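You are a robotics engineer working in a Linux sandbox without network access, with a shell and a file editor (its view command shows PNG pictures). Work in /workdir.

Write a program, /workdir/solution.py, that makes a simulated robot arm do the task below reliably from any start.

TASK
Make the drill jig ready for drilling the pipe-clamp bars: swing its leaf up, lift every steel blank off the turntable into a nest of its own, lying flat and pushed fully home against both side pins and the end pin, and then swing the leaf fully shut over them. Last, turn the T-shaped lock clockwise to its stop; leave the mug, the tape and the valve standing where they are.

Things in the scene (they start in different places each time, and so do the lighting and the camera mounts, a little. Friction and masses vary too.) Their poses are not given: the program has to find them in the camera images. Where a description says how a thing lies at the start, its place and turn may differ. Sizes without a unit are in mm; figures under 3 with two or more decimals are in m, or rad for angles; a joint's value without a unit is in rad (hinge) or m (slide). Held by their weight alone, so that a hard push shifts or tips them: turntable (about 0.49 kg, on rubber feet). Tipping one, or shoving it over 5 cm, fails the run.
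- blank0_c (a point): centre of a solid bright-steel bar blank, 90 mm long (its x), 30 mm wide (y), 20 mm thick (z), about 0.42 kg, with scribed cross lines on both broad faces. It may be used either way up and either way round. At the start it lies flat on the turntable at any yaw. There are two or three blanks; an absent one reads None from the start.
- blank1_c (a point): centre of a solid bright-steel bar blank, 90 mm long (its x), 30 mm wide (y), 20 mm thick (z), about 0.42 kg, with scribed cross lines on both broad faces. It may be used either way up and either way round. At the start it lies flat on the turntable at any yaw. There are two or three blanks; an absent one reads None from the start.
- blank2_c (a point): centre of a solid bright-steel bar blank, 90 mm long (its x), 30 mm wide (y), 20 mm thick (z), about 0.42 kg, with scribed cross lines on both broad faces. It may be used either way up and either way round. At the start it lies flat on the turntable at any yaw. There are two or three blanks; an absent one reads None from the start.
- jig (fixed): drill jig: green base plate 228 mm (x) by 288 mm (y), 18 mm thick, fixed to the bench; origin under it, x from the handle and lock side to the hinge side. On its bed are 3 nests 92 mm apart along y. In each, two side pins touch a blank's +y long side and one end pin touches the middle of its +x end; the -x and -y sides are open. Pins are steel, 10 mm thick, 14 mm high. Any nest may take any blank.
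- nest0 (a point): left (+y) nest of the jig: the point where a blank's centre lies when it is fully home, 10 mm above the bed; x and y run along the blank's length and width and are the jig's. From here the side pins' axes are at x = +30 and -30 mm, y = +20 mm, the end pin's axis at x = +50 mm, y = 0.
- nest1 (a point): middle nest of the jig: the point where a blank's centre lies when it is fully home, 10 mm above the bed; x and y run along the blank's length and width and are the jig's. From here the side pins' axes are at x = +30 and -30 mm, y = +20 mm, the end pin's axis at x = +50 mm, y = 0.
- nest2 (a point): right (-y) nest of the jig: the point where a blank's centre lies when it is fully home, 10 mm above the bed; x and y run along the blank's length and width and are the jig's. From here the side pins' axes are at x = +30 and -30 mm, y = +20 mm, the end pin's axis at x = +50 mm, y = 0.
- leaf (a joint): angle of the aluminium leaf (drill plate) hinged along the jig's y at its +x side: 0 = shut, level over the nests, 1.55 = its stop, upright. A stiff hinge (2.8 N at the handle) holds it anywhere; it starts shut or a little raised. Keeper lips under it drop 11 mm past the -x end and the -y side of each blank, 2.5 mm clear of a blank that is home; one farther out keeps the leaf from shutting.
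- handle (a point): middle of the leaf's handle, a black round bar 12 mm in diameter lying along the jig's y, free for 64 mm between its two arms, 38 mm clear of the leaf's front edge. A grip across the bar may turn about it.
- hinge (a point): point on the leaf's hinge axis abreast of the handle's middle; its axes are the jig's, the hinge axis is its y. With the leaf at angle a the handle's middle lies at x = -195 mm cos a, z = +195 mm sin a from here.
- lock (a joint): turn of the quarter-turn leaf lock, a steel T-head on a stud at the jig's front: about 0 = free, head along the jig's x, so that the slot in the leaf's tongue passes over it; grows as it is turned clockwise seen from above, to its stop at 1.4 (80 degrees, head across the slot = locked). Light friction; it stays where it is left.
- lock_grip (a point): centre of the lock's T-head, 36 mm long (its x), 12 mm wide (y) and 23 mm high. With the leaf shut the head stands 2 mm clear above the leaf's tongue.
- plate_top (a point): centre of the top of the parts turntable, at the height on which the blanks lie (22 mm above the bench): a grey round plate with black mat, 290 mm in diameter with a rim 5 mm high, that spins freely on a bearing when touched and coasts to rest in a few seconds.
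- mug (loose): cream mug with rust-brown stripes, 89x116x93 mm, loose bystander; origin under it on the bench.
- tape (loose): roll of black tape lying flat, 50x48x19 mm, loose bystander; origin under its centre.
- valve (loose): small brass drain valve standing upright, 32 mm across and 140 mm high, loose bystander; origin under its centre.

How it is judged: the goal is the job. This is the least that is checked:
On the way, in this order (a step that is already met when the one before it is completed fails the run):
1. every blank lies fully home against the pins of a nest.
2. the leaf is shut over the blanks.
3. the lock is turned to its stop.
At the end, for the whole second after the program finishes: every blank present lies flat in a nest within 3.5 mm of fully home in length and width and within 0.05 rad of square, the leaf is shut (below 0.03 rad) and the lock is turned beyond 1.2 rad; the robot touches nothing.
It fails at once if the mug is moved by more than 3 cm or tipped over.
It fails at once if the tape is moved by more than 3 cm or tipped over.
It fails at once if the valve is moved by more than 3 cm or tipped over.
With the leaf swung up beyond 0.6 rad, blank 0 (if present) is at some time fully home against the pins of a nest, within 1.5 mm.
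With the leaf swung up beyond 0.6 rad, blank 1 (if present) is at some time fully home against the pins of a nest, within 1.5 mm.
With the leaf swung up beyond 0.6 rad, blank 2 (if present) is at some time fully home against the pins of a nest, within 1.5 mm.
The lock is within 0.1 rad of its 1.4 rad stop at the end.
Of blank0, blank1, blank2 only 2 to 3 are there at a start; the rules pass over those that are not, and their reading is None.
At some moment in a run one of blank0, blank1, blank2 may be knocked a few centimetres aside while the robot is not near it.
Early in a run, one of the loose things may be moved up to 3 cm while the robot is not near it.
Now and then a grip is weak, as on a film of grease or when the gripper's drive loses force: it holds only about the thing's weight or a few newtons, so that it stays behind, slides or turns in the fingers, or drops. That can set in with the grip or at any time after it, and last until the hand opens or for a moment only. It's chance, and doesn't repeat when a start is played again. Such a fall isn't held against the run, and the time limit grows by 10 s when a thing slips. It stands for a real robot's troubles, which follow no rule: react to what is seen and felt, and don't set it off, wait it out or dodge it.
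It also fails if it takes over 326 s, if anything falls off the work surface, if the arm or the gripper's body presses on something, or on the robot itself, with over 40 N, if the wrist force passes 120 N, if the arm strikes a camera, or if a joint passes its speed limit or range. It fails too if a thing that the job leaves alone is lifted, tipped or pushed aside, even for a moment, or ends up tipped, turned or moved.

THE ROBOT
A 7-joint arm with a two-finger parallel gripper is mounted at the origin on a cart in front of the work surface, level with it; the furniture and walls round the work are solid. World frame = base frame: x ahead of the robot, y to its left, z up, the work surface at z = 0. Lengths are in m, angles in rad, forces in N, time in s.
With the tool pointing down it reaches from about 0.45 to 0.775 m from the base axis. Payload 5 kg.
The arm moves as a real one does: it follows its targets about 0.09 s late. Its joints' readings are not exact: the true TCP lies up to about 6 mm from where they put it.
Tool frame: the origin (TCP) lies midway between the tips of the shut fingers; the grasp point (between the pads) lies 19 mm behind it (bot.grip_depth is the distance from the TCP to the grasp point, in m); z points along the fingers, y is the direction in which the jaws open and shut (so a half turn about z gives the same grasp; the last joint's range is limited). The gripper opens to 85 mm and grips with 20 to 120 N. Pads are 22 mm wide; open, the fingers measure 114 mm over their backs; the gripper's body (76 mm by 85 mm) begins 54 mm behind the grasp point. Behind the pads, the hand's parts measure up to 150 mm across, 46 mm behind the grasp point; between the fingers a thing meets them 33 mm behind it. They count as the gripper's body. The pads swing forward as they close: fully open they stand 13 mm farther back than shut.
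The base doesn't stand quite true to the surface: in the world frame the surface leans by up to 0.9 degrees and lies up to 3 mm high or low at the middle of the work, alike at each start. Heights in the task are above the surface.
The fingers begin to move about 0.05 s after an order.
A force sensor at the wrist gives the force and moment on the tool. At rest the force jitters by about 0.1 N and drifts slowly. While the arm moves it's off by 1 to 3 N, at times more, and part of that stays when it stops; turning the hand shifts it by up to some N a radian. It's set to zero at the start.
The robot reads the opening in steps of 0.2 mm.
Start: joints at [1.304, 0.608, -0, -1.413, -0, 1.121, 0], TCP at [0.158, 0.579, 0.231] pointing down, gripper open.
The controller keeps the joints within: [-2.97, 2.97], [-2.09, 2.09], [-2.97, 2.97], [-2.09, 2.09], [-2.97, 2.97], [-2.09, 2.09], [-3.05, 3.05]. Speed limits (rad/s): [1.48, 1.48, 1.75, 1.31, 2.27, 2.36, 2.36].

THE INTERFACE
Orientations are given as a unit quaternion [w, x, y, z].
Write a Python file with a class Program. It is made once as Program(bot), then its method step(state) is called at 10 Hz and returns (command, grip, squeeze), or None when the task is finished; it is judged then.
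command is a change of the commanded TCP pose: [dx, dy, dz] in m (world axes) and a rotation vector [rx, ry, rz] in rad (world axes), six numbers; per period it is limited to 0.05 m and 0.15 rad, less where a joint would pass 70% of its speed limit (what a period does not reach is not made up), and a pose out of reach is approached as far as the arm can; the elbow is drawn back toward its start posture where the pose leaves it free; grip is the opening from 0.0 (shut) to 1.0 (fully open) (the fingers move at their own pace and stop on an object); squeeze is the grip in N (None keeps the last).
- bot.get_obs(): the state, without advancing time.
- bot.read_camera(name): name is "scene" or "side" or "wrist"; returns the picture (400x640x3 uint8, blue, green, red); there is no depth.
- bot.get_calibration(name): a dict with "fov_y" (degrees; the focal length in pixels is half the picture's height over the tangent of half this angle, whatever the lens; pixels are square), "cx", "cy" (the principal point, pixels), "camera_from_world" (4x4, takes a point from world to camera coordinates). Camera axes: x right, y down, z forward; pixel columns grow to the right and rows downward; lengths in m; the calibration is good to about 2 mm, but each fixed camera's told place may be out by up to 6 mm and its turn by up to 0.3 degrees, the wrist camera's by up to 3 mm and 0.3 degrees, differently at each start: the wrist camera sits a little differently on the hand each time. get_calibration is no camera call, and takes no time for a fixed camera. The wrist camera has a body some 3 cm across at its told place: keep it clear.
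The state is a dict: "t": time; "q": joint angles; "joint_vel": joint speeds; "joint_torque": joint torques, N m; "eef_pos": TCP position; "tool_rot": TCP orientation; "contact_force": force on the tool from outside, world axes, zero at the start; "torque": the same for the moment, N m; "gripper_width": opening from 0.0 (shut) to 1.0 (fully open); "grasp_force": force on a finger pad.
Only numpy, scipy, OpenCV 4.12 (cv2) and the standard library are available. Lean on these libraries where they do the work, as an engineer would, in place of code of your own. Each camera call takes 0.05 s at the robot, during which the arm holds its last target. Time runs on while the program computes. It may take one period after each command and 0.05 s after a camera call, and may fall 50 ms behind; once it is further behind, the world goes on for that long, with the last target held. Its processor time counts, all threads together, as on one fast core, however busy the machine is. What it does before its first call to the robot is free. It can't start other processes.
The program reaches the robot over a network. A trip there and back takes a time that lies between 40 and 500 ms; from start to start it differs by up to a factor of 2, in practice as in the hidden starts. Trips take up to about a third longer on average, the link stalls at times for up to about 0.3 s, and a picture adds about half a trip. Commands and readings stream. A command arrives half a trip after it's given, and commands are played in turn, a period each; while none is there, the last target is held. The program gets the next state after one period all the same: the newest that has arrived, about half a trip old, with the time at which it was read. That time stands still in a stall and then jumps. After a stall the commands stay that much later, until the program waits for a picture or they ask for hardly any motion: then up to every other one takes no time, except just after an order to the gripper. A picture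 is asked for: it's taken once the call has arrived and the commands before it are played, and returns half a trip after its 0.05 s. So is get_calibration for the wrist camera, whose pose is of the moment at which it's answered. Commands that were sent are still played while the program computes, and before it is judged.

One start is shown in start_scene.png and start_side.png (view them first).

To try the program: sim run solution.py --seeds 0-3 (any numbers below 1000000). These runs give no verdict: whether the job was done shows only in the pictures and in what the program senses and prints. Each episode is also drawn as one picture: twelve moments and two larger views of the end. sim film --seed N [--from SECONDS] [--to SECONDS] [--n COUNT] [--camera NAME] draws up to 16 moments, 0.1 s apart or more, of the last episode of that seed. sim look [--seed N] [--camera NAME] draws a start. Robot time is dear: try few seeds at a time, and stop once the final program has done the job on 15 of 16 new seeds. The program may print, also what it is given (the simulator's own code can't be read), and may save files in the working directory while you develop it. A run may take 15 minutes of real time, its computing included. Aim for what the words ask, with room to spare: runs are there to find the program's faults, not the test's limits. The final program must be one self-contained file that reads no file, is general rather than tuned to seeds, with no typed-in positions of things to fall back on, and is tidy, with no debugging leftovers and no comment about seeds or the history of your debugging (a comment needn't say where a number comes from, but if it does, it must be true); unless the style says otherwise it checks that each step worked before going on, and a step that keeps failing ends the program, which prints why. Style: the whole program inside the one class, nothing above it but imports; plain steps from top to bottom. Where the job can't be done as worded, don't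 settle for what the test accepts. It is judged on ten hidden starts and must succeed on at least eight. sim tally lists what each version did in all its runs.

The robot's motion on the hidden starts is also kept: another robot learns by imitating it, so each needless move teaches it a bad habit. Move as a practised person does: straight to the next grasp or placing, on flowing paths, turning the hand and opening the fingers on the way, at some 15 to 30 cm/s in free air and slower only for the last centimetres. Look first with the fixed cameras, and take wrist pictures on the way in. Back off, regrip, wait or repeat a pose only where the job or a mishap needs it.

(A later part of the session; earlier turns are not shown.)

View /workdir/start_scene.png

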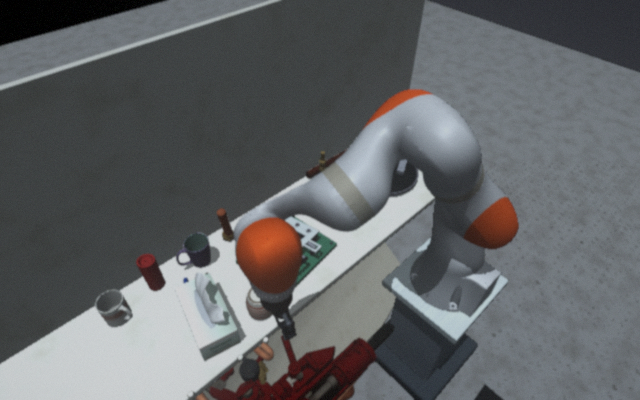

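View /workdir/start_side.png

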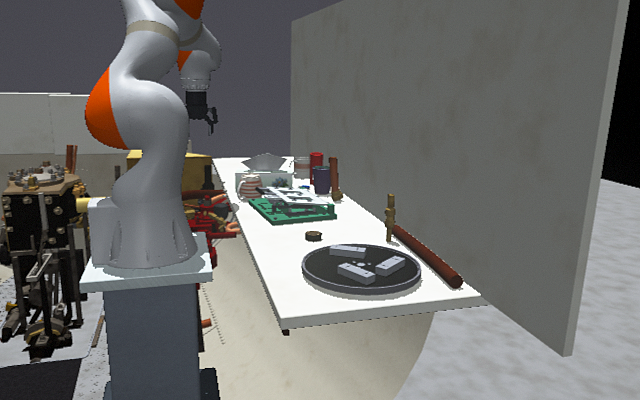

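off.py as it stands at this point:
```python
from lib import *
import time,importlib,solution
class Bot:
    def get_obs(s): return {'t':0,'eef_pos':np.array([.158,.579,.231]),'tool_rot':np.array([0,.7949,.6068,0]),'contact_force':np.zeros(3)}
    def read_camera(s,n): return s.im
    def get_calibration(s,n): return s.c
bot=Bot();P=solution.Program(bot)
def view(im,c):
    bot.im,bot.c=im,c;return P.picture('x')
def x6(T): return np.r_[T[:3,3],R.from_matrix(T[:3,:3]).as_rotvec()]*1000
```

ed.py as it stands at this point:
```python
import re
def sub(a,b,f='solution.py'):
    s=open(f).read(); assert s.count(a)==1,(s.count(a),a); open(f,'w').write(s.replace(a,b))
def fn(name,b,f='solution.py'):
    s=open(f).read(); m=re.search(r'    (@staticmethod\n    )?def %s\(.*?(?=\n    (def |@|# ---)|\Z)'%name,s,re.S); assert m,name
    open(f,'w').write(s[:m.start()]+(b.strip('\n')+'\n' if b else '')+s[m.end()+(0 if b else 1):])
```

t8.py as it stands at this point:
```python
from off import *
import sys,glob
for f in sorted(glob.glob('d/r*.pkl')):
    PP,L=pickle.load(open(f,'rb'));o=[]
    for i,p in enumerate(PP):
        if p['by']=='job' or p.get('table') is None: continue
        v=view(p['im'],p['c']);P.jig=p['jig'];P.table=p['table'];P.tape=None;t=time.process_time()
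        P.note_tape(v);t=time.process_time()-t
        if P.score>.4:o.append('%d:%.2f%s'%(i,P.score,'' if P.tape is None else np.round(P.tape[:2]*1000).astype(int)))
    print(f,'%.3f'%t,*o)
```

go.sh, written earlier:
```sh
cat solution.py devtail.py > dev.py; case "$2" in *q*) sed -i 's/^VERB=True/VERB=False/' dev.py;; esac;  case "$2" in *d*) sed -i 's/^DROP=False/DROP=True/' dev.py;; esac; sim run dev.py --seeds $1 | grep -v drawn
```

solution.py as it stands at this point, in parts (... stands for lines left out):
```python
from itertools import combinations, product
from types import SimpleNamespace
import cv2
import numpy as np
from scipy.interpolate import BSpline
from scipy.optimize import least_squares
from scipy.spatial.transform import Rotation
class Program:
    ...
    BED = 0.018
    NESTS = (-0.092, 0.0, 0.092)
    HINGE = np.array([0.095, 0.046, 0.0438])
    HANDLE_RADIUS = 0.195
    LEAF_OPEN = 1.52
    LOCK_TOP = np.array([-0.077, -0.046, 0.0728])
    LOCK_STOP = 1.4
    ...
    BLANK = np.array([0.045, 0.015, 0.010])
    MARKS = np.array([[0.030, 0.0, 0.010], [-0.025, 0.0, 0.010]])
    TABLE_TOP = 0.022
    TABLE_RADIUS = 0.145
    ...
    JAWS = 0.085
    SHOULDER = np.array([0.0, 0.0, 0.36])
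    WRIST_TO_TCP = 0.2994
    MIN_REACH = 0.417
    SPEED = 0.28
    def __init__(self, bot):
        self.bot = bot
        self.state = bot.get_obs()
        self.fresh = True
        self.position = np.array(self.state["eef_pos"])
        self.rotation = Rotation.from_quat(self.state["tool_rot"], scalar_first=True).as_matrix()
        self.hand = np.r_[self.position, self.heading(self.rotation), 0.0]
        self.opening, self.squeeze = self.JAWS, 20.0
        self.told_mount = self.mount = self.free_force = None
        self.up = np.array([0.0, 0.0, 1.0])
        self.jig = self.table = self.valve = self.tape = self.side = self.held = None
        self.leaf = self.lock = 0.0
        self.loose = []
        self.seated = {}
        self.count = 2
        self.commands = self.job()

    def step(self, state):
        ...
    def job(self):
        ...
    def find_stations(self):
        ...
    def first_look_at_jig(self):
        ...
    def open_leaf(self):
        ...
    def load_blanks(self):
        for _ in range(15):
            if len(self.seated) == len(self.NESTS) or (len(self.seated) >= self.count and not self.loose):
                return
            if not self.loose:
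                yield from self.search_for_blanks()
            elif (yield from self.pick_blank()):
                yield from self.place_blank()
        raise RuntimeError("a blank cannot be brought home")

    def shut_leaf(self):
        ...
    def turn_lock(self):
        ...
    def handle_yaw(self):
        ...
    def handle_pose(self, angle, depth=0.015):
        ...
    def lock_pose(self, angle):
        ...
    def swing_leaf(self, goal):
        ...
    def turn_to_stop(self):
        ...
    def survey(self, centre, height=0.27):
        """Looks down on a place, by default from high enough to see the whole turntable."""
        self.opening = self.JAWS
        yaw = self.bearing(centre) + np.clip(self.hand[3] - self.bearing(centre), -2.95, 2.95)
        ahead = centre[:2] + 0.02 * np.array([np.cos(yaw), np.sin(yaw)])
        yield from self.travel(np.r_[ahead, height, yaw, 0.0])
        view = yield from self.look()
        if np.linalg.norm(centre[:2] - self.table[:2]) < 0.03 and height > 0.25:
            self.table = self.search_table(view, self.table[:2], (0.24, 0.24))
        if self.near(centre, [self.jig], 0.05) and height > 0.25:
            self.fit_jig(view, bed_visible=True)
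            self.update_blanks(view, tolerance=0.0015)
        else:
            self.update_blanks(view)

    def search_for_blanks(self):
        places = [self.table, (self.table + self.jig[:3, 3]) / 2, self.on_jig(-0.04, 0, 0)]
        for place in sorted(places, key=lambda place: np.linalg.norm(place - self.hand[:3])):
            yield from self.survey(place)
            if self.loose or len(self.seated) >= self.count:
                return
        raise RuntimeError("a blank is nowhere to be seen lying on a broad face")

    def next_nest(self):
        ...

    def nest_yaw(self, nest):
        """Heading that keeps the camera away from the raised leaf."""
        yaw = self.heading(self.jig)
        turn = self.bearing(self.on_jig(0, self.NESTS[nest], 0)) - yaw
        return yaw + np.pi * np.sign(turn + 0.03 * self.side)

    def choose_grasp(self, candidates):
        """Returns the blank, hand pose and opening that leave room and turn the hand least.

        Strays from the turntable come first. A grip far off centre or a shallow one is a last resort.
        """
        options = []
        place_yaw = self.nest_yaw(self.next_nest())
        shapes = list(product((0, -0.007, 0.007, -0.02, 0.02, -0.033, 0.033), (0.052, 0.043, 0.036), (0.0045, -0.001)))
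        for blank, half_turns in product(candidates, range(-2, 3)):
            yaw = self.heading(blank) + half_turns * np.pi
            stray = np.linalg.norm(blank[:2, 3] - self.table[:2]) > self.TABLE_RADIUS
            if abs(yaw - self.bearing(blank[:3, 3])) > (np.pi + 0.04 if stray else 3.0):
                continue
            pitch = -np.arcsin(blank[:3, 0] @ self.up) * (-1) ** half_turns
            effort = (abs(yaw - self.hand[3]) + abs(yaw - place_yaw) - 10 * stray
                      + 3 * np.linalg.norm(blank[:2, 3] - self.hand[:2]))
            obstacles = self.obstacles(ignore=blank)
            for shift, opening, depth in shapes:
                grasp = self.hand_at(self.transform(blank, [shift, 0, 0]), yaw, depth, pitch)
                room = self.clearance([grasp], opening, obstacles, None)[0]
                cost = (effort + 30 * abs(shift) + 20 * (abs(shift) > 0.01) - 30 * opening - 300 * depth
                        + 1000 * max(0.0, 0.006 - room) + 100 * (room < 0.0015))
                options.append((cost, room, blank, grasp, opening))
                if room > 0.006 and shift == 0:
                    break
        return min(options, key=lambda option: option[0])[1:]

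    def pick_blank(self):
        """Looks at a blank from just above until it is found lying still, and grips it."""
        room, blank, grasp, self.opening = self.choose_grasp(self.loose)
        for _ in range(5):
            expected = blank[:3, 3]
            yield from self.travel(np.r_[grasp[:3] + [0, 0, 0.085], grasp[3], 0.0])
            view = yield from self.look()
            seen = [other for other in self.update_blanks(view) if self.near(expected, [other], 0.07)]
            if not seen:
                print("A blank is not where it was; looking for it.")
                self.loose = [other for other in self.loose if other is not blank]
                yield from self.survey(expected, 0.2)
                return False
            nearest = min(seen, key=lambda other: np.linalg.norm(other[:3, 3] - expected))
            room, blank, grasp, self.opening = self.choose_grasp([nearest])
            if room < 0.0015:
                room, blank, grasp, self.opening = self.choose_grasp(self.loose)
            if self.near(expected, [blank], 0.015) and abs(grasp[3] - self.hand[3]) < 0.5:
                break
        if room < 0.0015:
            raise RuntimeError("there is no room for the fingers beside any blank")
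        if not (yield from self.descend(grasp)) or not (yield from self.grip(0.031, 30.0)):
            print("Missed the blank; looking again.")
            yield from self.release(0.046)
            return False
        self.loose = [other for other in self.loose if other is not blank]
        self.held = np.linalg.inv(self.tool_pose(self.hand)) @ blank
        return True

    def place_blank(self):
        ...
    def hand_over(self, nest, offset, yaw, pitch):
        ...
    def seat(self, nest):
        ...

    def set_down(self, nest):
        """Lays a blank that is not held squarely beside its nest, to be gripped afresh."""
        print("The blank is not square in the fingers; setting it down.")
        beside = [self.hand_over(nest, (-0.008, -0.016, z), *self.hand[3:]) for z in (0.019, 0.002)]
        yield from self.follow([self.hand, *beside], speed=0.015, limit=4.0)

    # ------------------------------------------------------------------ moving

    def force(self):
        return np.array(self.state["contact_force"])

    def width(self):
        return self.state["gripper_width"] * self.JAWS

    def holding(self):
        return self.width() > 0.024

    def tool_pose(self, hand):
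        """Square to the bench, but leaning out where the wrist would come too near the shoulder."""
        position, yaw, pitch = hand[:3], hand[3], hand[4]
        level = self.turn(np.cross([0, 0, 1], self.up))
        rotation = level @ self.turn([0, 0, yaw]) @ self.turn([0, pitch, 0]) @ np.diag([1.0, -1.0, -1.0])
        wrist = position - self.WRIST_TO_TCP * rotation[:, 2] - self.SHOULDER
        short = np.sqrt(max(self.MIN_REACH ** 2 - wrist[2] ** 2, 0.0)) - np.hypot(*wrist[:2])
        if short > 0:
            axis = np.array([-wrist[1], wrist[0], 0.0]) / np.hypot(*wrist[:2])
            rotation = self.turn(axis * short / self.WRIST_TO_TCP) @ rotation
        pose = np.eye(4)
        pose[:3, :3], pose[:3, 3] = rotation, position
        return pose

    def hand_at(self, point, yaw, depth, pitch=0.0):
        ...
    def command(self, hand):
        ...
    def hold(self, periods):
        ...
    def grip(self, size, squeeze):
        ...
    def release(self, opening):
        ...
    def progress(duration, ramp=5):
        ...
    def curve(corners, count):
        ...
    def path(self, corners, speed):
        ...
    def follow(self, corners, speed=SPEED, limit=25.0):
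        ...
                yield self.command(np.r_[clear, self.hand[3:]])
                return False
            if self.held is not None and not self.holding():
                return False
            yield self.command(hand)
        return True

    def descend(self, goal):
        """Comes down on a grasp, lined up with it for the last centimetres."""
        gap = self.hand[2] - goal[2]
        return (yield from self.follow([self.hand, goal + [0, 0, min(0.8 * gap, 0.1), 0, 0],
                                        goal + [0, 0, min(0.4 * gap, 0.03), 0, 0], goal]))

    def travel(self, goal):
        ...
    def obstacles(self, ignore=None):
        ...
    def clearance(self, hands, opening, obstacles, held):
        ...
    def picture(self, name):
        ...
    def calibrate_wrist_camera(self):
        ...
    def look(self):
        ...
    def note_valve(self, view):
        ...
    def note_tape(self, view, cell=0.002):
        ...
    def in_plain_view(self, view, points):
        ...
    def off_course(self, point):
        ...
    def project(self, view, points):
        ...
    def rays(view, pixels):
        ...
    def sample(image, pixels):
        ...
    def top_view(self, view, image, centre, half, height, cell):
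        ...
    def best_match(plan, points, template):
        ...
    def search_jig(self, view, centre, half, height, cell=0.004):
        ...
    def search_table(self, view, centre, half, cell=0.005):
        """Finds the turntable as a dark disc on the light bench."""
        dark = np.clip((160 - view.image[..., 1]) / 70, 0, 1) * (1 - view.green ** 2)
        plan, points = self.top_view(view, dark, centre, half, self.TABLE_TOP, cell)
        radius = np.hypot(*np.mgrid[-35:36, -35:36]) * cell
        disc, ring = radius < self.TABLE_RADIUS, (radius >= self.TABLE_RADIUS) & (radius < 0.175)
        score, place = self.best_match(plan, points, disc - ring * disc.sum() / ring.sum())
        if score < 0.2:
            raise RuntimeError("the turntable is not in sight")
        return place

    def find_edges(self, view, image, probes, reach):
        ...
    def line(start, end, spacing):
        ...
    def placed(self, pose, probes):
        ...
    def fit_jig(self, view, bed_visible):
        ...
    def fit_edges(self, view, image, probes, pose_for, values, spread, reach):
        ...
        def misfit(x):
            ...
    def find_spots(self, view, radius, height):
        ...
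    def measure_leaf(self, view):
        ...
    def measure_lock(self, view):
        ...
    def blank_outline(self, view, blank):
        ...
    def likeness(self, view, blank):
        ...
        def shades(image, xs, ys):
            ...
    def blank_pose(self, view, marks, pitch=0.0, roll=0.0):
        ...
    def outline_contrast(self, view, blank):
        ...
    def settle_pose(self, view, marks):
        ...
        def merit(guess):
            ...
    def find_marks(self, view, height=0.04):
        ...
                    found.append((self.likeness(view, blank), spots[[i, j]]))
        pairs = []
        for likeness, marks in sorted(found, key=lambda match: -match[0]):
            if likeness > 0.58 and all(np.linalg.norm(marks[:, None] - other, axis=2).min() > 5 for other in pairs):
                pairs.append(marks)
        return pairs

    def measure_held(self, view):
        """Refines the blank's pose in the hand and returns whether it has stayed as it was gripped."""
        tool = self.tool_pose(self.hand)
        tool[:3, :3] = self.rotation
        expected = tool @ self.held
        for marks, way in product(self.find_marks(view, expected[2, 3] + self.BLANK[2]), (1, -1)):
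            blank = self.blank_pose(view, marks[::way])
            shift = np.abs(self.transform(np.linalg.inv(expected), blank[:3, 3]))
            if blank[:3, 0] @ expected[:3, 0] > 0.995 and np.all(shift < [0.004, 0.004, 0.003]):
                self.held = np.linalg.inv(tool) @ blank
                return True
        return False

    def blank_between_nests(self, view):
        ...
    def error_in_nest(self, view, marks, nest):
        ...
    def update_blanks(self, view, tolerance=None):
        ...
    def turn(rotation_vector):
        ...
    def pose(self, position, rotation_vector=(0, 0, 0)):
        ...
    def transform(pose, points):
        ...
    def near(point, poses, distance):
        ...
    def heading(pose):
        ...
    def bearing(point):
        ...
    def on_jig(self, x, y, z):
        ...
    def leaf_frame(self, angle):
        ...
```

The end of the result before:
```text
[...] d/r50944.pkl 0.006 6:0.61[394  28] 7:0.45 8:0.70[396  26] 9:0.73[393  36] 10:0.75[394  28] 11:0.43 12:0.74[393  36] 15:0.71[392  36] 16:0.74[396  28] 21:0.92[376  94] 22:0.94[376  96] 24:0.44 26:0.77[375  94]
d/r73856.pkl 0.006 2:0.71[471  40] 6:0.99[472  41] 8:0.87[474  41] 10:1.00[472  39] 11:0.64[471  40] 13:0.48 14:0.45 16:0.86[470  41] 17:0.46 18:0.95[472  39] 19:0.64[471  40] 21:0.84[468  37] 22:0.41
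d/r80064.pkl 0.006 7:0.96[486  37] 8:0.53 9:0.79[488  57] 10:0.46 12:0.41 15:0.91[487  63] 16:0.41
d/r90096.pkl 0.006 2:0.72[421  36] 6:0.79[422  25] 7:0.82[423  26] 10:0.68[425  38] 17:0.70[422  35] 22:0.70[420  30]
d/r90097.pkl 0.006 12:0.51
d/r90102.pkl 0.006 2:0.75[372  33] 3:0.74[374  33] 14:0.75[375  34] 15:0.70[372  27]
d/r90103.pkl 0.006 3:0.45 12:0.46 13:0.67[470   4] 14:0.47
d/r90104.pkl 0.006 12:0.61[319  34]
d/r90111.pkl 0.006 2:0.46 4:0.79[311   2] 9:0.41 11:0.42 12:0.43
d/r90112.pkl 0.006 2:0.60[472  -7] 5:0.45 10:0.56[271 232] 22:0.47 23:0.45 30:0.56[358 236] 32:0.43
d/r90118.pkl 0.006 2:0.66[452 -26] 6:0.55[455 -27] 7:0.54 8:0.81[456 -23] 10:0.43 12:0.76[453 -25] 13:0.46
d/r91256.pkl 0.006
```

```bash
cd /workdir && cat > t9.py <<'EOF'
from off import *
o=[]
for n,i,c in [('02232',7,(.412,.028)),('02232',12,(.414,.031)),('02232',11,(.414,.031)),('08920',8,(.462,.001)),('80064',7,(.486,.037)),('80064',13,(.487,.06)),('80064',6,(.486,.037)),('90096',2,(.422,.028))]:
    p=pickle.load(open('d/r%s.pkl'%n,'rb'))[0][i];v=view(p['im'],p['c'])
    pl,_=P.top_view(v,v.image,c,(.05,.05),.019,.00025);o.append(pl[:400,:400].astype(np.uint8))
cv2.imwrite('pics/a.png',np.vstack([np.hstack(o[:4]),np.hstack(o[4:])]))
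print(o[3][200,280:330:2,1],o[0][200,260:330:2,1])
EOF
python3 t9.py
```

View /workdir/pics/a.png

```text
[ 32  32  33  32  32  34  34  31 142 224 240 240 240 240 240 240 240 240 240 240 240 240 240 240 240] [ 78  80  90 119 126 123  96  71  68  68  68  68  69  69  69  75 113 167 184 184 184 184 183 183 183 183 182 182 182 182 182 181 182 183 186]
```

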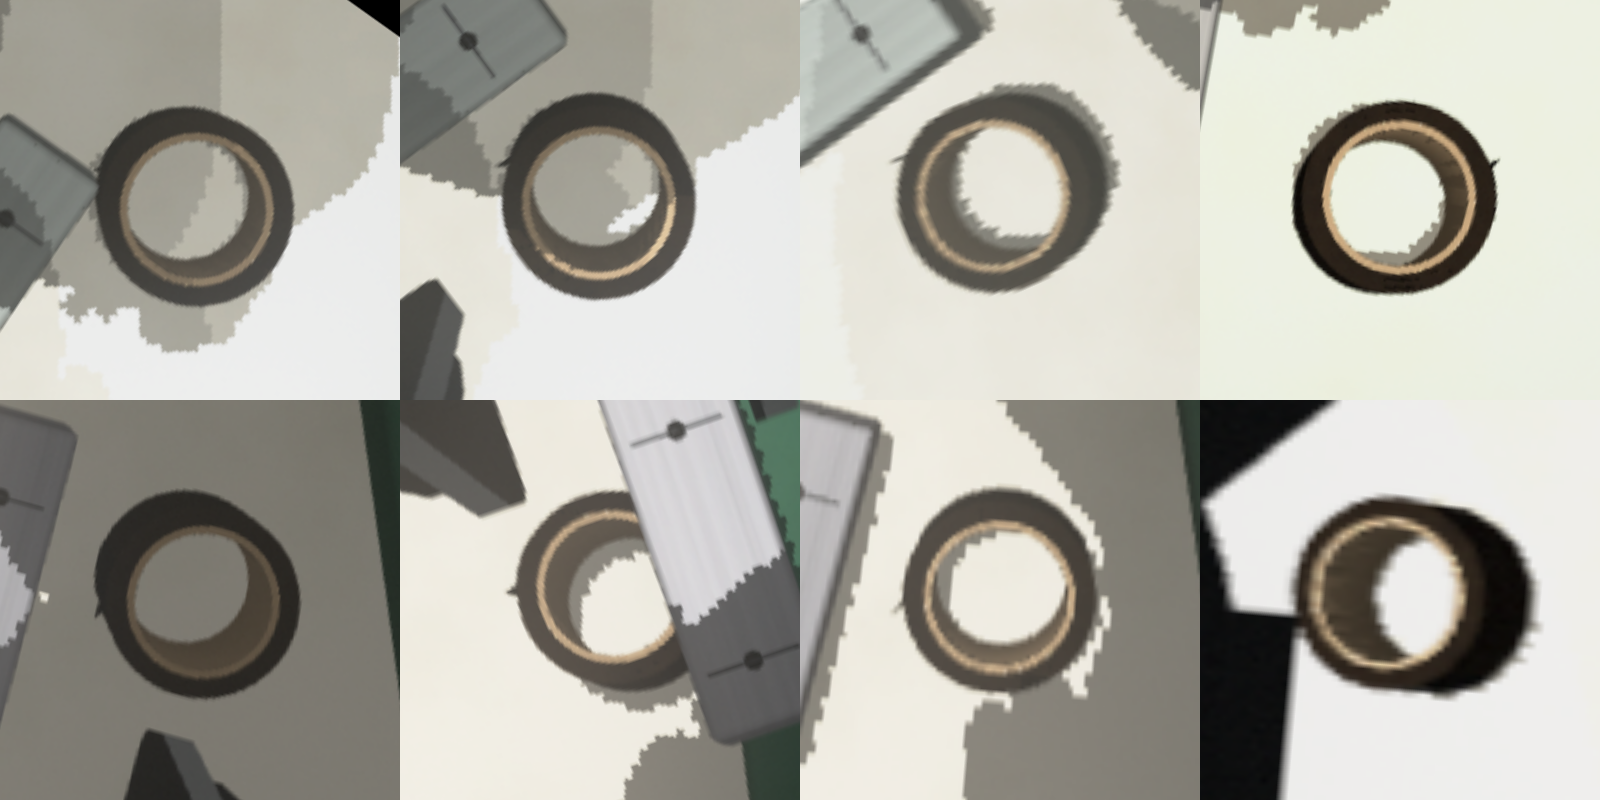

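```bash
cd /workdir && cat > e9.py <<'EOF'
from ed import *
fn('note_tape','''
    def note_tape(self, view, cell=0.0015):
        """Notes the tape if it shows between the stations: a tan core inside a black ring."""
        middle = (self.table[:2] + self.jig[:2, 3]) / 2
        plan, points = self.top_view(view, view.log, middle, (0.2, 0.2), 0.019, cell)
        blue, _, red = cv2.split(plan)
        tan, votes = np.where(red - blue > 0.15, red, 0), np.zeros(red.shape)
        for angle in np.arange(24) * np.pi / 12:
            core, ring = (np.roll(image, np.round(np.array([np.cos(angle), np.sin(angle)]) * radius / cell).astype(int),
                                  (0, 1)) for image, radius in ((tan, 0.018), (red, 0.0215)))
            votes += core - ring > 0.15
        self.score = votes.max()/24
        if votes.max() >= 13:
            self.tape = points.reshape(-1, 3)[np.argmax(votes)] * [1, 1, 0]
''')
EOF
python3 e9.py; python3 t8.py
```

```text
d/r02232.pkl 0.005 2:0.88[410  23] 6:0.83[414  26] 7:1.00[414  26] 8:0.92[415  29] 9:0.96[415  31] 11:1.00[413  30] 12:0.92[414  31] 14:0.92[414  31] 15:0.92[413  40] 16:0.79[414  30] 17:0.92[414  30] 18:1.00[414  32] 19:0.58[417  34]
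d/r08920.pkl 0.005 3:1.00[463   1] 6:0.67[459   2] 7:0.58[456   1] 8:0.96[461   1] 12:1.00[460   3] 13:1.00[462   3] 14:0.96[459   1] 15:0.46
d/r10722.pkl 0.005 3:1.00[305 -60] 7:0.46
d/r30368.pkl 0.006 2:0.67[311  94] 3:0.50 4:0.58[310  86]
d/r34500.pkl 0.005 1:0.54[303  23] 7:0.42 11:0.54[676 -67]
d/r37056.pkl 0.005 2:0.96[463  36] 6:1.00[468  33] 7:0.67[463  32] 17:1.00[466  33] 20:0.50 22:0.79[468  32] 23:0.96[467  33] 24:1.00[461  29] 25:0.50 26:0.96[468  33] 28:0.62[462  23]
d/r50944.pkl 0.006 2:0.42 3:0.42 6:0.75[395  28] 7:0.67[392  32] 8:0.96[396  26] 9:0.92[394  28] 10:0.92[395  28] 11:0.50 12:0.92[394  26] 15:0.96[394  26] 16:1.00[395  28] 19:0.92[397  37] 21:1.00[376  95] 22:0.92[376  95] 24:0.46 26:0.92[375  94]
d/r73856.pkl 0.006 2:1.00[472  39] 6:0.96[471  41] 8:0.96[473  40] 10:0.92[471  38] 11:0.96[470  39] 13:0.96[470  40] 14:1.00[471  40] 16:1.00[470  40] 17:0.92[471  40] 18:0.92[471  40] 19:0.96[470  39] 21:0.96[468  37]
d/r80064.pkl 0.006 2:0.96[473 -11] 6:0.96[484  37] 7:1.00[486  38] 8:1.00[487  59] 9:0.96[487  58] 10:1.00[485  58] 12:0.58[487  61] 13:0.67[484  64] 14:0.50 15:1.00[487  62] 17:0.96[483  62] 18:0.46
d/r90096.pkl 0.005 2:0.96[420  26] 6:0.96[423  26] 7:0.92[423  25] 10:0.67[424  28] 17:0.96[420  25] 22:1.00[420  30]
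d/r90097.pkl 0.005 2:0.96[411  31] 6:0.92[411  30] 7:0.92[410  31] 10:0.50 12:0.92[410  29]
d/r90102.pkl 0.005 2:0.92[369  40] 3:1.00[369  41] 11:0.50 14:1.00[370  42] 15:1.00[367  35] 16:0.46
d/r90103.pkl 0.005 2:0.88[470  11] 3:0.71[468  15] 12:0.54[472   7] 13:0.96[472  13] 14:0.88[469  14]
d/r90104.pkl 0.005 2:0.42 3:0.50 12:1.00[317  36]
d/r90111.pkl 0.006 4:0.96[310   2] 8:0.42 12:0.46
d/r90112.pkl 0.008 2:0.88[472   2] 3:0.50 32:0.71[471   0]
d/r90118.pkl 0.004 2:1.00[453 -28] 6:0.62[455 -28] 7:0.62[455 -29] 8:1.00[456 -23] 10:0.54[458 -23] 12:1.00[453 -26]
d/r91256.pkl 0.004
```

```bash
cd /workdir && cat > e10.py <<'EOF'
from ed import *
sub('''        self.score = votes.max()/24
        if votes.max() >= 13:''','''        if votes.max() >= 14:''')
sub('''    def measure_held(self''','''    def find_on_edge(self, view, known, cell=0.0015):
        """Returns, in a list, a blank that stands on a narrow side: a plain bright strip with no marks."""
        found = []
        for floor in (0.0, (self.BED + self.TABLE_TOP) / 2):
            level = self.jig[2, 3] + self.up[:2] @ (self.jig[:2, 3] - view.pose[:2, 3]) + floor + 2 * self.BLANK[1]
            layers = np.dstack([view.log[..., 1], view.green])
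            plan, points = self.top_view(view, layers, view.pose[:2, 3], (0.17, 0.17), level, cell)
            slopes = np.array(np.gradient(plan, axis=(0, 1)))
            steel = (plan[..., 0] > np.log(75)) & (plan[..., 1] < 0.3) & (np.abs(slopes).sum(axis=(0, 3)) < 0.1)
            x, y = np.mgrid[-34:35, -34:35] * cell
            for yaw in np.arange(0, np.pi, 0.04):
                along, across = np.array([np.cos(yaw), np.sin(yaw)]), np.array([-np.sin(yaw), np.cos(yaw)])
                u, v = x * along[0] + y * along[1], x * across[0] + y * across[1]
                ends, sides = (np.minimum(np.abs(np.tensordot(way, slopes, 1)).sum(axis=2), 0.1) / 0.1
                               for way in (along, across))
                parts = [(steel, (np.abs(u) < 0.042) & (np.abs(v) < 0.007))]
                for sign in (-1, 1):
                    parts.append((ends, (np.abs(u - sign * 0.045) < cell) & (np.abs(v) < 0.009)))
                    parts.append((sides, (np.abs(v - sign * 0.010) < cell) & (np.abs(u) < 0.044)))
                score = np.prod([cv2.filter2D(image.astype(np.float32), -1, zone / zone.sum())
                                 for image, zone in parts], axis=0)
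                top = points.reshape(-1, 3)[np.argmax(score)]
                found.append((score.max(), top, yaw, floor))
        return found

    def measure_held(self''')
EOF
python3 e10.py; cat > t10.py <<'EOF'
from off import *
import sys
for n in sys.argv[1:]:
    PP,L=pickle.load(open('d/r%s.pkl'%n,'rb'))
    for i,p in enumerate(PP):
        if p['by'] not in('survey','pick_blank'): continue
        v=view(p['im'],p['c']);P.up=p['up'];P.jig=p['jig'];P.table=p['table'];t=time.process_time()
        F=P.find_on_edge(v,[]);t=time.process_time()-t
        print(n,i,p['by'][:6],'%.2f'%t,*['%.2f %s %.2f|'%(b[0],np.round(b[1]*1000),b[2]) for b in [max([f for f in F if (f[3]>0)==k],key=lambda f:f[0]) for k in (0,1)]])
EOF
python3 t10.py 02232 08920 80064 30368
```

```text
02232 4 survey 1.91 0.25 [ 386. -189.   30.] 2.52| 0.22 [ 386. -192.   50.] 2.56|
02232 5 pick_b 1.88 0.16 [ 438. -235.   31.] 2.76| 0.23 [ 468. -217.   51.] 1.24|
02232 6 survey 1.89 0.39 [454. 220.  33.] 0.00| 0.13 [414.  50.  53.] 1.16|
02232 7 pick_b 1.90 0.12 [407. -53.  32.] 1.08| 0.11 [398. -50.  52.] 0.96|
02232 10 pick_b 1.88 0.14 [ 284. -282.   29.] 1.88| 0.18 [ 386. -291.   49.] 2.76|
02232 11 survey 1.86 0.26 [459. 134.  33.] 3.00| 0.19 [453. 141.  53.] 0.12|
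02232 12 pick_b 1.92 0.15 [392.  50.  32.] 2.12| 0.14 [387.  47.  52.] 2.20|
02232 15 pick_b 1.97 0.19 [ 290. -160.   30.] 1.28| 0.17 [ 398. -201.   50.] 2.36|
02232 16 survey 1.94 0.30 [460. 141.  35.] 3.00| 0.56 [439. 189.  55.] 2.60|
02232 17 survey 1.90 0.57 [446. 184.  34.] 2.60| 0.81 [440. 187.  54.] 2.60|
02232 18 survey 1.91 0.31 [426. 168.  31.] 1.56| 0.24 [422. 167.  51.] 1.56|
02232 19 survey 1.77 0.08 [ 513. -360.   29.] 0.08| 0.07 [ 489. -350.   49.] 0.32|
08920 4 survey 1.89 0.12 [567. 186.  32.] 0.80| 0.16 [553. 189.  52.] 0.76|
08920 5 pick_b 1.92 0.13 [553. 175.  31.] 0.80| 0.14 [558. 186.  51.] 0.96|
08920 6 survey 1.93 0.23 [ 447. -179.   31.] 0.00| 0.16 [ 437. -327.   51.] 3.08|
08920 7 pick_b 1.93 0.13 [433. -33.  32.] 1.28| 0.13 [442. -33.  52.] 1.36|
08920 8 pick_b 2.00 0.18 [459. -35.  31.] 1.40| 0.22 [ 465. -148.   51.] 3.08|
08920 11 pick_b 2.04 0.14 [480. 280.  31.] 2.00| 0.27 [485. 278.  51.] 1.88|
08920 12 survey 2.06 0.89 [460. -80.  31.] 0.00| 0.40 [451. -87.  51.] 0.00|
08920 13 survey 2.01 0.26 [ 254. -180.   31.] 1.48| 0.28 [ 258. -185.   51.] 1.52|
08920 14 survey 2.06 0.66 [457. -82.  31.] 0.04| 0.56 [452. -79.  51.] 0.00|
08920 15 survey 2.00 0.10 [323. 252.  31.] 0.64| 0.08 [332. 249.  51.] 0.64|
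80064 4 survey 1.90 0.18 [ 457. -226.   30.] 2.52| 0.13 [ 454. -225.   50.] 2.56|
80064 5 pick_b 1.96 0.11 [ 511. -166.   30.] 2.40| 0.13 [ 451. -229.   50.] 2.36|
80064 6 survey 1.96 0.13 [462.  17.  33.] 1.04| 0.16 [482. 207.  53.] 0.16|
80064 7 pick_b 1.99 0.12 [504. 137.  32.] 3.00| 0.15 [490. 118.  52.] 0.00|
80064 8 pick_b 1.98 0.09 [453.  52.  32.] 2.88| 0.11 [457.  15.  52.] 1.16|
80064 11 pick_b 1.99 0.09 [ 607. -191.   30.] 1.80| 0.12 [ 328. -261.   50.] 2.20|
80064 12 survey 1.96 0.13 [502. 149.  34.] 0.16| 0.16 [496. 149.  54.] 0.36|
80064 13 pick_b 1.96 0.12 [519. 127.  33.] 0.80| 0.14 [469.  85.  53.] 2.76|
30368 4 survey 1.94 0.24 [481. 200.  35.] 2.72| 0.26 [481. 190.  55.] 2.88|
30368 5 pick_b 1.99 0.36 [488. 184.  35.] 2.60| 0.22 [505. 174.  55.] 2.64|
30368 6 survey 1.90 0.13 [ 499. -171.   31.] 2.60| 0.15 [ 569. -265.   51.] 1.76|
30368 7 pick_b 1.92 0.20 [379. 219.  36.] 1.32| 0.20 [387. 216.  56.] 1.04|
30368 10 pick_b 1.91 0.16 [457.   1.  34.] 2.84| 0.16 [520. -71.  54.] 2.96|
```

```bash
cd /workdir && cat > e11.py <<'EOF'
from ed import *
fn('find_on_edge','''
    def find_standing(self, view, cell=0.002):
        """The pose of a blank that stands on a narrow side, if one shows: a plain strip of steel."""
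        layers, (x, y) = np.dstack([view.log[..., 1], view.green]), np.mgrid[-25:26, -25:26] * cell
        to_jig, best, blank = np.linalg.inv(self.jig), 0.5, None
        for floor in (0.0, (self.BED + self.TABLE_TOP) / 2):
            level = floor + 2 * self.BLANK[1] + view.pose[2, 3] - self.transform(to_jig, view.pose[:3, 3])[2]
            plan, points = self.top_view(view, layers, view.pose[:2, 3], (0.16, 0.16), level, cell)
            raised = (np.all(np.abs(self.transform(to_jig, points)[..., :2]) < [0.114, 0.144], axis=2)
                      | (np.linalg.norm(points[..., :2] - self.table[:2], axis=2) < self.TABLE_RADIUS))
            slopes = np.array(np.gradient(plan, axis=(0, 1)))
            steel = (plan[..., 0] > np.log(75)) & (plan[..., 1] < 0.3) & (np.abs(slopes).sum(axis=(0, 3)) < 0.1)
            for yaw in np.arange(0, np.pi, 0.05):
                axes = self.turn([0, 0, -yaw])[:2, :2]
                along, across = np.tensordot(axes, [x, y], 1)
                ends, sides = np.minimum(np.abs(np.tensordot(axes, slopes, 1)).sum(axis=3) / CAP, 1)
                parts = [(steel, (np.abs(along) < 0.042) & (np.abs(across) < 0.007))]
                for sign in (-1, 1):
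                    parts.append((ends, (np.abs(along - sign * 0.045) < 0.0015) & (np.abs(across) < 0.009)))
                    parts.append((sides, (np.abs(across - sign * 0.01) < 0.0015) & (np.abs(along) < 0.044)))
                score = np.prod([cv2.filter2D(image.astype(np.float32), -1, zone / zone.sum())
                                 for image, zone in parts], axis=0) * (raised == (floor > 0))
                self.sc=max(self.sc,score.max())
                if score.max() > best:
                    best, centre = score.max(), points.reshape(-1, 3)[np.argmax(score)] - self.BLANK[1] * self.up
                    blank = self.pose(centre, [0, 0, yaw]) @ self.pose([0, 0, 0], [np.pi / 2, 0, 0])
        return blank
''')
EOF
python3 e11.py; cat > t10.py <<'EOF'
from off import *
import sys
for n in sys.argv[1:]:
    PP,L=pickle.load(open('d/r%s.pkl'%n,'rb'))
    for i,p in enumerate(PP):
        if p['by'] not in('survey',): continue
        v=view(p['im'],p['c']);P.up=p['up'];P.jig=p['jig'];P.table=p['table'];o=[]
        for solution.CAP in(.05,.07,.1):
            t=time.process_time();P.sc=0;b=P.find_standing(v);t=time.process_time()-t
            o.append('%.2f %s|'%(P.sc,'' if b is None else (np.round(b[:3,3]*1000),round(P.heading(b),2))))
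        z=[tr(np.linalg.inv(P.jig),P.settle_pose(v,m)[1][:3,3])[2] for m in P.find_marks(v)]
        print(n,i,'%.2f'%t,*o,np.round(np.array(z)*1000))
EOF
python3 t10.py 02232 08920 80064 30368 37056 50944 73856
```

```text
02232 4 0.90 0.48 | 0.37 | 0.31 | [34. 33. 33.]
02232 6 0.92 0.53 (array([453., 209.,  38.]), np.float64(0.0))| 0.48 | 0.44 | [11.]
02232 11 0.87 0.39 | 0.33 | 0.27 | [29. 12.]
02232 16 0.96 0.85 (array([440., 188.,  40.]), np.float64(2.6))| 0.79 (array([440., 188.,  40.]), np.float64(2.6))| 0.66 (array([440., 188.,  40.]), np.float64(2.6))| [29. 30.]
02232 17 0.91 0.92 (array([439., 187.,  39.]), np.float64(2.6))| 0.90 (array([439., 187.,  39.]), np.float64(2.6))| 0.85 (array([439., 187.,  39.]), np.float64(2.6))| [29. 29.]
02232 18 0.88 0.34 | 0.28 | 0.23 | [30. 27.]
02232 19 0.98 0.23 | 0.14 | 0.08 | []
08920 4 0.95 0.28 | 0.23 | 0.19 | [36. 36.]
08920 6 0.87 0.46 | 0.34 | 0.25 | [12.]
08920 12 0.95 0.96 (array([458., -80.,  16.]), np.float64(0.0))| 0.95 (array([458., -80.,  16.]), np.float64(0.0))| 0.91 (array([458., -80.,  16.]), np.float64(0.0))| [30.]
08920 13 0.96 0.50 (array([ 435., -354.,   35.]), np.float64(0.0))| 0.36 | 0.27 | [31.]
08920 14 0.91 0.79 (array([455., -81.,  17.]), np.float64(0.0))| 0.72 (array([455., -81.,  17.]), np.float64(0.0))| 0.61 (array([455., -81.,  17.]), np.float64(0.0))| [30.]
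08920 15 0.91 0.17 | 0.14 | 0.11 | []
80064 4 0.95 0.25 | 0.22 | 0.17 | [34. 33.]
80064 6 0.96 0.32 | 0.27 | 0.21 | [10. 34.]
80064 12 0.95 0.43 | 0.28 | 0.20 | [27. 28.]
30368 4 0.94 0.53 (array([483., 193.,  40.]), np.float64(2.75))| 0.45 | 0.36 | [29. 32.]
30368 6 0.92 0.28 | 0.22 | 0.17 | [10.]
37056 4 0.95 0.32 | 0.26 | 0.21 | [30. 31. 31.]
37056 6 0.89 0.21 | 0.16 | 0.12 | [10.]
37056 17 0.92 0.32 | 0.28 | 0.23 | [ 9. 24.]
50944 4 0.94 0.56 (array([ 419., -188.,   36.]), np.float64(2.75))| 0.51 (array([ 419., -188.,   36.]), np.float64(2.75))| 0.48 | [34. 33. 35.]
50944 6 0.95 0.21 | 0.17 | 0.13 | [10.]
50944 15 1.01 0.39 | 0.31 | 0.26 | [11. 22.]
50944 21 1.02 0.26 | 0.21 | 0.17 | [10.]
73856 4 0.99 0.66 (array([ 237., -136.,   15.]), np.float64(0.0))| 0.65 (array([ 237., -136.,   15.]), np.float64(0.0))| 0.62 (array([ 237., -136.,   15.]), np.float64(0.0))| [34. 35.]
73856 6 0.95 0.30 | 0.26 | 0.23 | [33.]
73856 8 0.91 0.41 | 0.32 | 0.24 | [34. 34.]
73856 13 1.01 0.42 | 0.36 | 0.30 | [28. 27.]
```

```bash
cd /workdir && cat > e12.py <<'EOF'
from ed import *
sub('/ CAP, 1)','/ 0.07, 1)')
sub('np.linalg.inv(self.jig), 0.5, None','np.linalg.inv(self.jig), 0.6, None')
sub('''                self.sc=max(self.sc,score.max())
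                if score.max() > best:
                    best, centre = score.max(), points.reshape(-1, 3)[np.argmax(score)] - self.BLANK[1] * self.up
                    blank = self.pose(centre, [0, 0, yaw]) @ self.pose([0, 0, 0], [np.pi / 2, 0, 0])
''','''                centre = points.reshape(-1, 3)[np.argmax(score)] - self.BLANK[1] * self.up
                if score.max() > best and self.off_course(centre) < 0.16 and not self.near(centre, known, 0.02):
                    best = score.max()
                    blank = self.pose(centre, [0, 0, yaw]) @ self.pose([0, 0, 0], [np.pi / 2, 0, 0])
''')
sub('def find_standing(self, view, cell','def find_standing(self, view, known, cell')
sub('''self.tape = self.side = self.held = None
        self.leaf = self.lock = 0.0
''','''self.tape = self.side = None
        self.held = self.standing = None
        self.leaf = self.lock = self.roll = 0.0
''')
sub('''            if not self.loose:
                yield from self.search_for_blanks()
''','''            if self.standing is not None:
                yield from self.lay_flat()
            elif not self.loose:
                yield from self.search_for_blanks()
''')
sub('''        else:
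            self.update_blanks(view)

''','''        else:
            self.update_blanks(view)
        known = self.loose + list(self.seated.values())
        self.standing = self.find_standing(view, known) if len(known) < self.count else None

''')
sub('''            if self.loose or len(self.seated) >= self.count:
                return
        raise RuntimeError("a blank is nowhere to be seen lying on a broad face")''','''            if self.loose or self.standing is not None or len(self.seated) >= self.count:
                return
        raise RuntimeError("a blank is nowhere to be seen")''')
sub('''    def choose_grasp(self, candidates):
        """Returns the blank, hand pose and opening that leave room and turn the hand least.
''','''    def choose_grasp(self, candidates, depths=(0.0045, -0.001)):
        """Returns the room, blank, hand pose and opening of the grip that fits and turns the hand least.
''')
sub('(0.052, 0.043, 0.036), (0.0045, -0.001)))','(0.052, 0.043, 0.036), depths))')
sub('''        if room < 0.0015:
            raise RuntimeError("there is no room for the fingers beside any blank")
''','''        if room < 0.0015:
            yield from self.draw_clear(blank, grasp[3])
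            return False
''')
sub('''    # ------------------------------------------------------------------ moving
''','''    def draw_clear(self, blank, yaw):
        """Slides a hemmed-in blank to where it can be gripped, with the shut fingertips on its top."""
        print("There is no room for the fingers beside a blank; drawing it clear.")
        self.loose = [other for other in self.loose if other is not blank]
        press = self.hand_at(self.transform(blank, [0, 0, self.BLANK[2]]), yaw, 0.0)
        load = np.linalg.inv(self.tool_pose(press)) @ blank
        moves = product((0, -0.03, 0.03, -0.06, 0.06, -0.1, 0.1), (0, -0.012, 0.012), (0,))
        for move in sorted(moves, key=np.linalg.norm):
            goal, slide = blank @ self.pose(move), np.r_[blank[:3, :3] @ move, 0, 0]
            room = self.clearance(np.linspace(press, press + slide, 12), 0.0, self.obstacles(), load)
            if room.min() > min(room[0], 0) - 0.002 and self.choose_grasp([goal])[0] > 0.003:
                break
        else:
            raise RuntimeError("there is no room for the fingers beside a blank")
        self.opening = 0.0
        yield from self.descend(press + [0, 0, 0.004, 0, 0])
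        for _ in range(50):
            if self.force()[2] - self.free_force[2] > 5.0:
                yield from self.follow([self.hand, self.hand + slide], speed=0.04, limit=40.0)
                break
            yield self.command(self.hand - [0, 0, 0.00015 * self.fresh, 0, 0])
        self.loose.append(goal)

    def lay_flat(self):
        """Takes a blank that stands on a narrow side to the turntable, and tips it over there."""
        print("A blank stands on a narrow side; laying it flat.")
        room, blank, grasp, self.opening = self.choose_grasp([self.standing], depths=(-0.004,))
        if room < 0.0015:
            raise RuntimeError("there is no room for the fingers beside a standing blank")
        yield from self.travel(grasp + [0, 0, 0.06, 0, 0])
        if (yield from self.descend(grasp)) and (yield from self.grip(0.02, 40.0)):
            self.held = np.linalg.inv(self.tool_pose(self.hand)) @ blank
            spots = [self.table[:2] + offset for offset in product((0, -0.06, 0.06), (0, -0.04, 0.04))]
            spot = max(spots, key=lambda spot: sum(not self.near(spot, self.loose, gap) for gap in (0.06, 0.08, 0.1)))
            height = self.TABLE_TOP + 0.028 - self.transform(np.linalg.inv(self.jig), np.r_[spot, 0])[2]
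            low = np.r_[spot, height, self.bearing(spot), 0.0]
            if (yield from self.travel(low + [0, 0, 0.025, 0, 0])):
                yield from self.roll_to(0.7 * np.sign(self.jig[1, 3] - self.table[1]), low)
            self.held = None
            yield from self.release(0.032)
            back = -0.05 * self.tool_pose(self.hand)[:3, 2]
            yield from self.follow([self.hand, self.hand + np.r_[back, 0, 0]], speed=0.1)
            yield from self.roll_to(0.0, self.hand + [0, 0, 0.06, 0, 0])
            yield from self.survey(self.table)
        else:
            yield from self.release(0.04)
            yield from self.survey(blank[:3, 3], 0.2)

    # ------------------------------------------------------------------ moving
''')
sub('return self.width() > 0.024','return self.width() > 0.016')
sub('''        rotation = level @ self.turn([0, 0, yaw]) @ self.turn([0, pitch, 0]) @ np.diag([1.0, -1.0, -1.0])
''','''        rotation = level @ self.turn([0, 0, yaw]) @ self.turn([0, pitch, 0]) @ self.turn([np.pi + self.roll, 0, 0])
''')
sub('''    def descend(self, goal):''','''    def roll_to(self, roll, goal):
        """Leans the hand sideways, about the blank's length, on a straight move to the goal."""
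        start, first = self.hand, self.roll
        for share in self.progress(1.4):
            self.roll = first + share * (roll - first)
            yield self.command(start + share * (goal - start))

    def descend(self, goal):''')
sub('plan, points = self.top_view(view, dark, centre, half, self.TABLE_TOP, cell)','plan, points = self.top_view(view, dark, centre, half, self.TABLE_TOP, cell)')
EOF
python3 e12.py; sh go.sh 15-17 qd
```

```text
seed 15: ran (98.88 s, 1.48 s of it while the program computed)
  peaks (forces smoothed over 0.04 s; joint_speed as a share of its limit): {'wrist_N': 61.35, 'joint_speed': 0.58}
  printed:
       15.8 FORCED DROP [ 0.49948287 -0.04684531  0.06820841]
    The blank slipped out of the fingers; looking for it.
    There is no room for the fingers beside a blank; drawing it clear.
    The blank is not square in the fingers; setting it down.
    The blank is not home yet; taking it again.
    A blank has left its nest; putting it back.
    Done: 2 blanks home, leaf shut and locked.
    log 30368
seed 16: stopped at 52.78 s: the force at the wrist passed 120 N (52.78 s, 0.62 s of it while the program computed)
  peaks (forces smoothed over 0.04 s; joint_speed as a share of its limit): {'wrist_N': 142.54, 'joint_speed': 0.53}
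  printed:
       14.9 FORCED DROP [ 0.43583327 -0.07116406  0.07129513]
    The blank slipped out of the fingers; looking for it.
       30.6 FORCED DROP [ 0.39322861 -0.01777597  0.14702509]
    The blank slipped out of the fingers; looking for it.
       47.9 FORCED DROP [0.44949598 0.22236247 0.0972581 ]
    The blank slipped out of the fingers; looking for it.
seed 17: ran (162.97 s, 13.52 s of it while the program computed)
  peaks (forces smoothed over 0.04 s; joint_speed as a share of its limit): {'wrist_N': 24.93, 'joint_speed': 0.52}
  printed:
       16.1 FORCED DROP [ 0.44083207 -0.01906509  0.0685043 ]
    The blank slipped out of the fingers; looking for it.
       34.6 FORCED DROP [ 0.46173108 -0.10765399  0.06713506]
    The blank slipped out of the fingers; looking for it.
    A blank stands on a narrow side; laying it flat.
    A blank stands on a narrow side; laying it flat.
    A blank stands on a narrow side; laying it flat.
    A blank stands on a narrow side; laying it flat.
    A blank stands on a narrow side; laying it flat.
    A blank stands on a narrow side; laying it flat.
    A blank stands on a narrow side; laying it flat.
    A blank stands on a narrow side; laying it flat.
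    A blank stands on a narrow side; laying it flat.
    A blank stands on a narrow side; laying it flat.
    A blank stands on a narrow side; laying it flat.
    A blank stands on a narrow side; laying it flat.
    Stopped: a blank cannot be brought home
    log 08920
3 run
```

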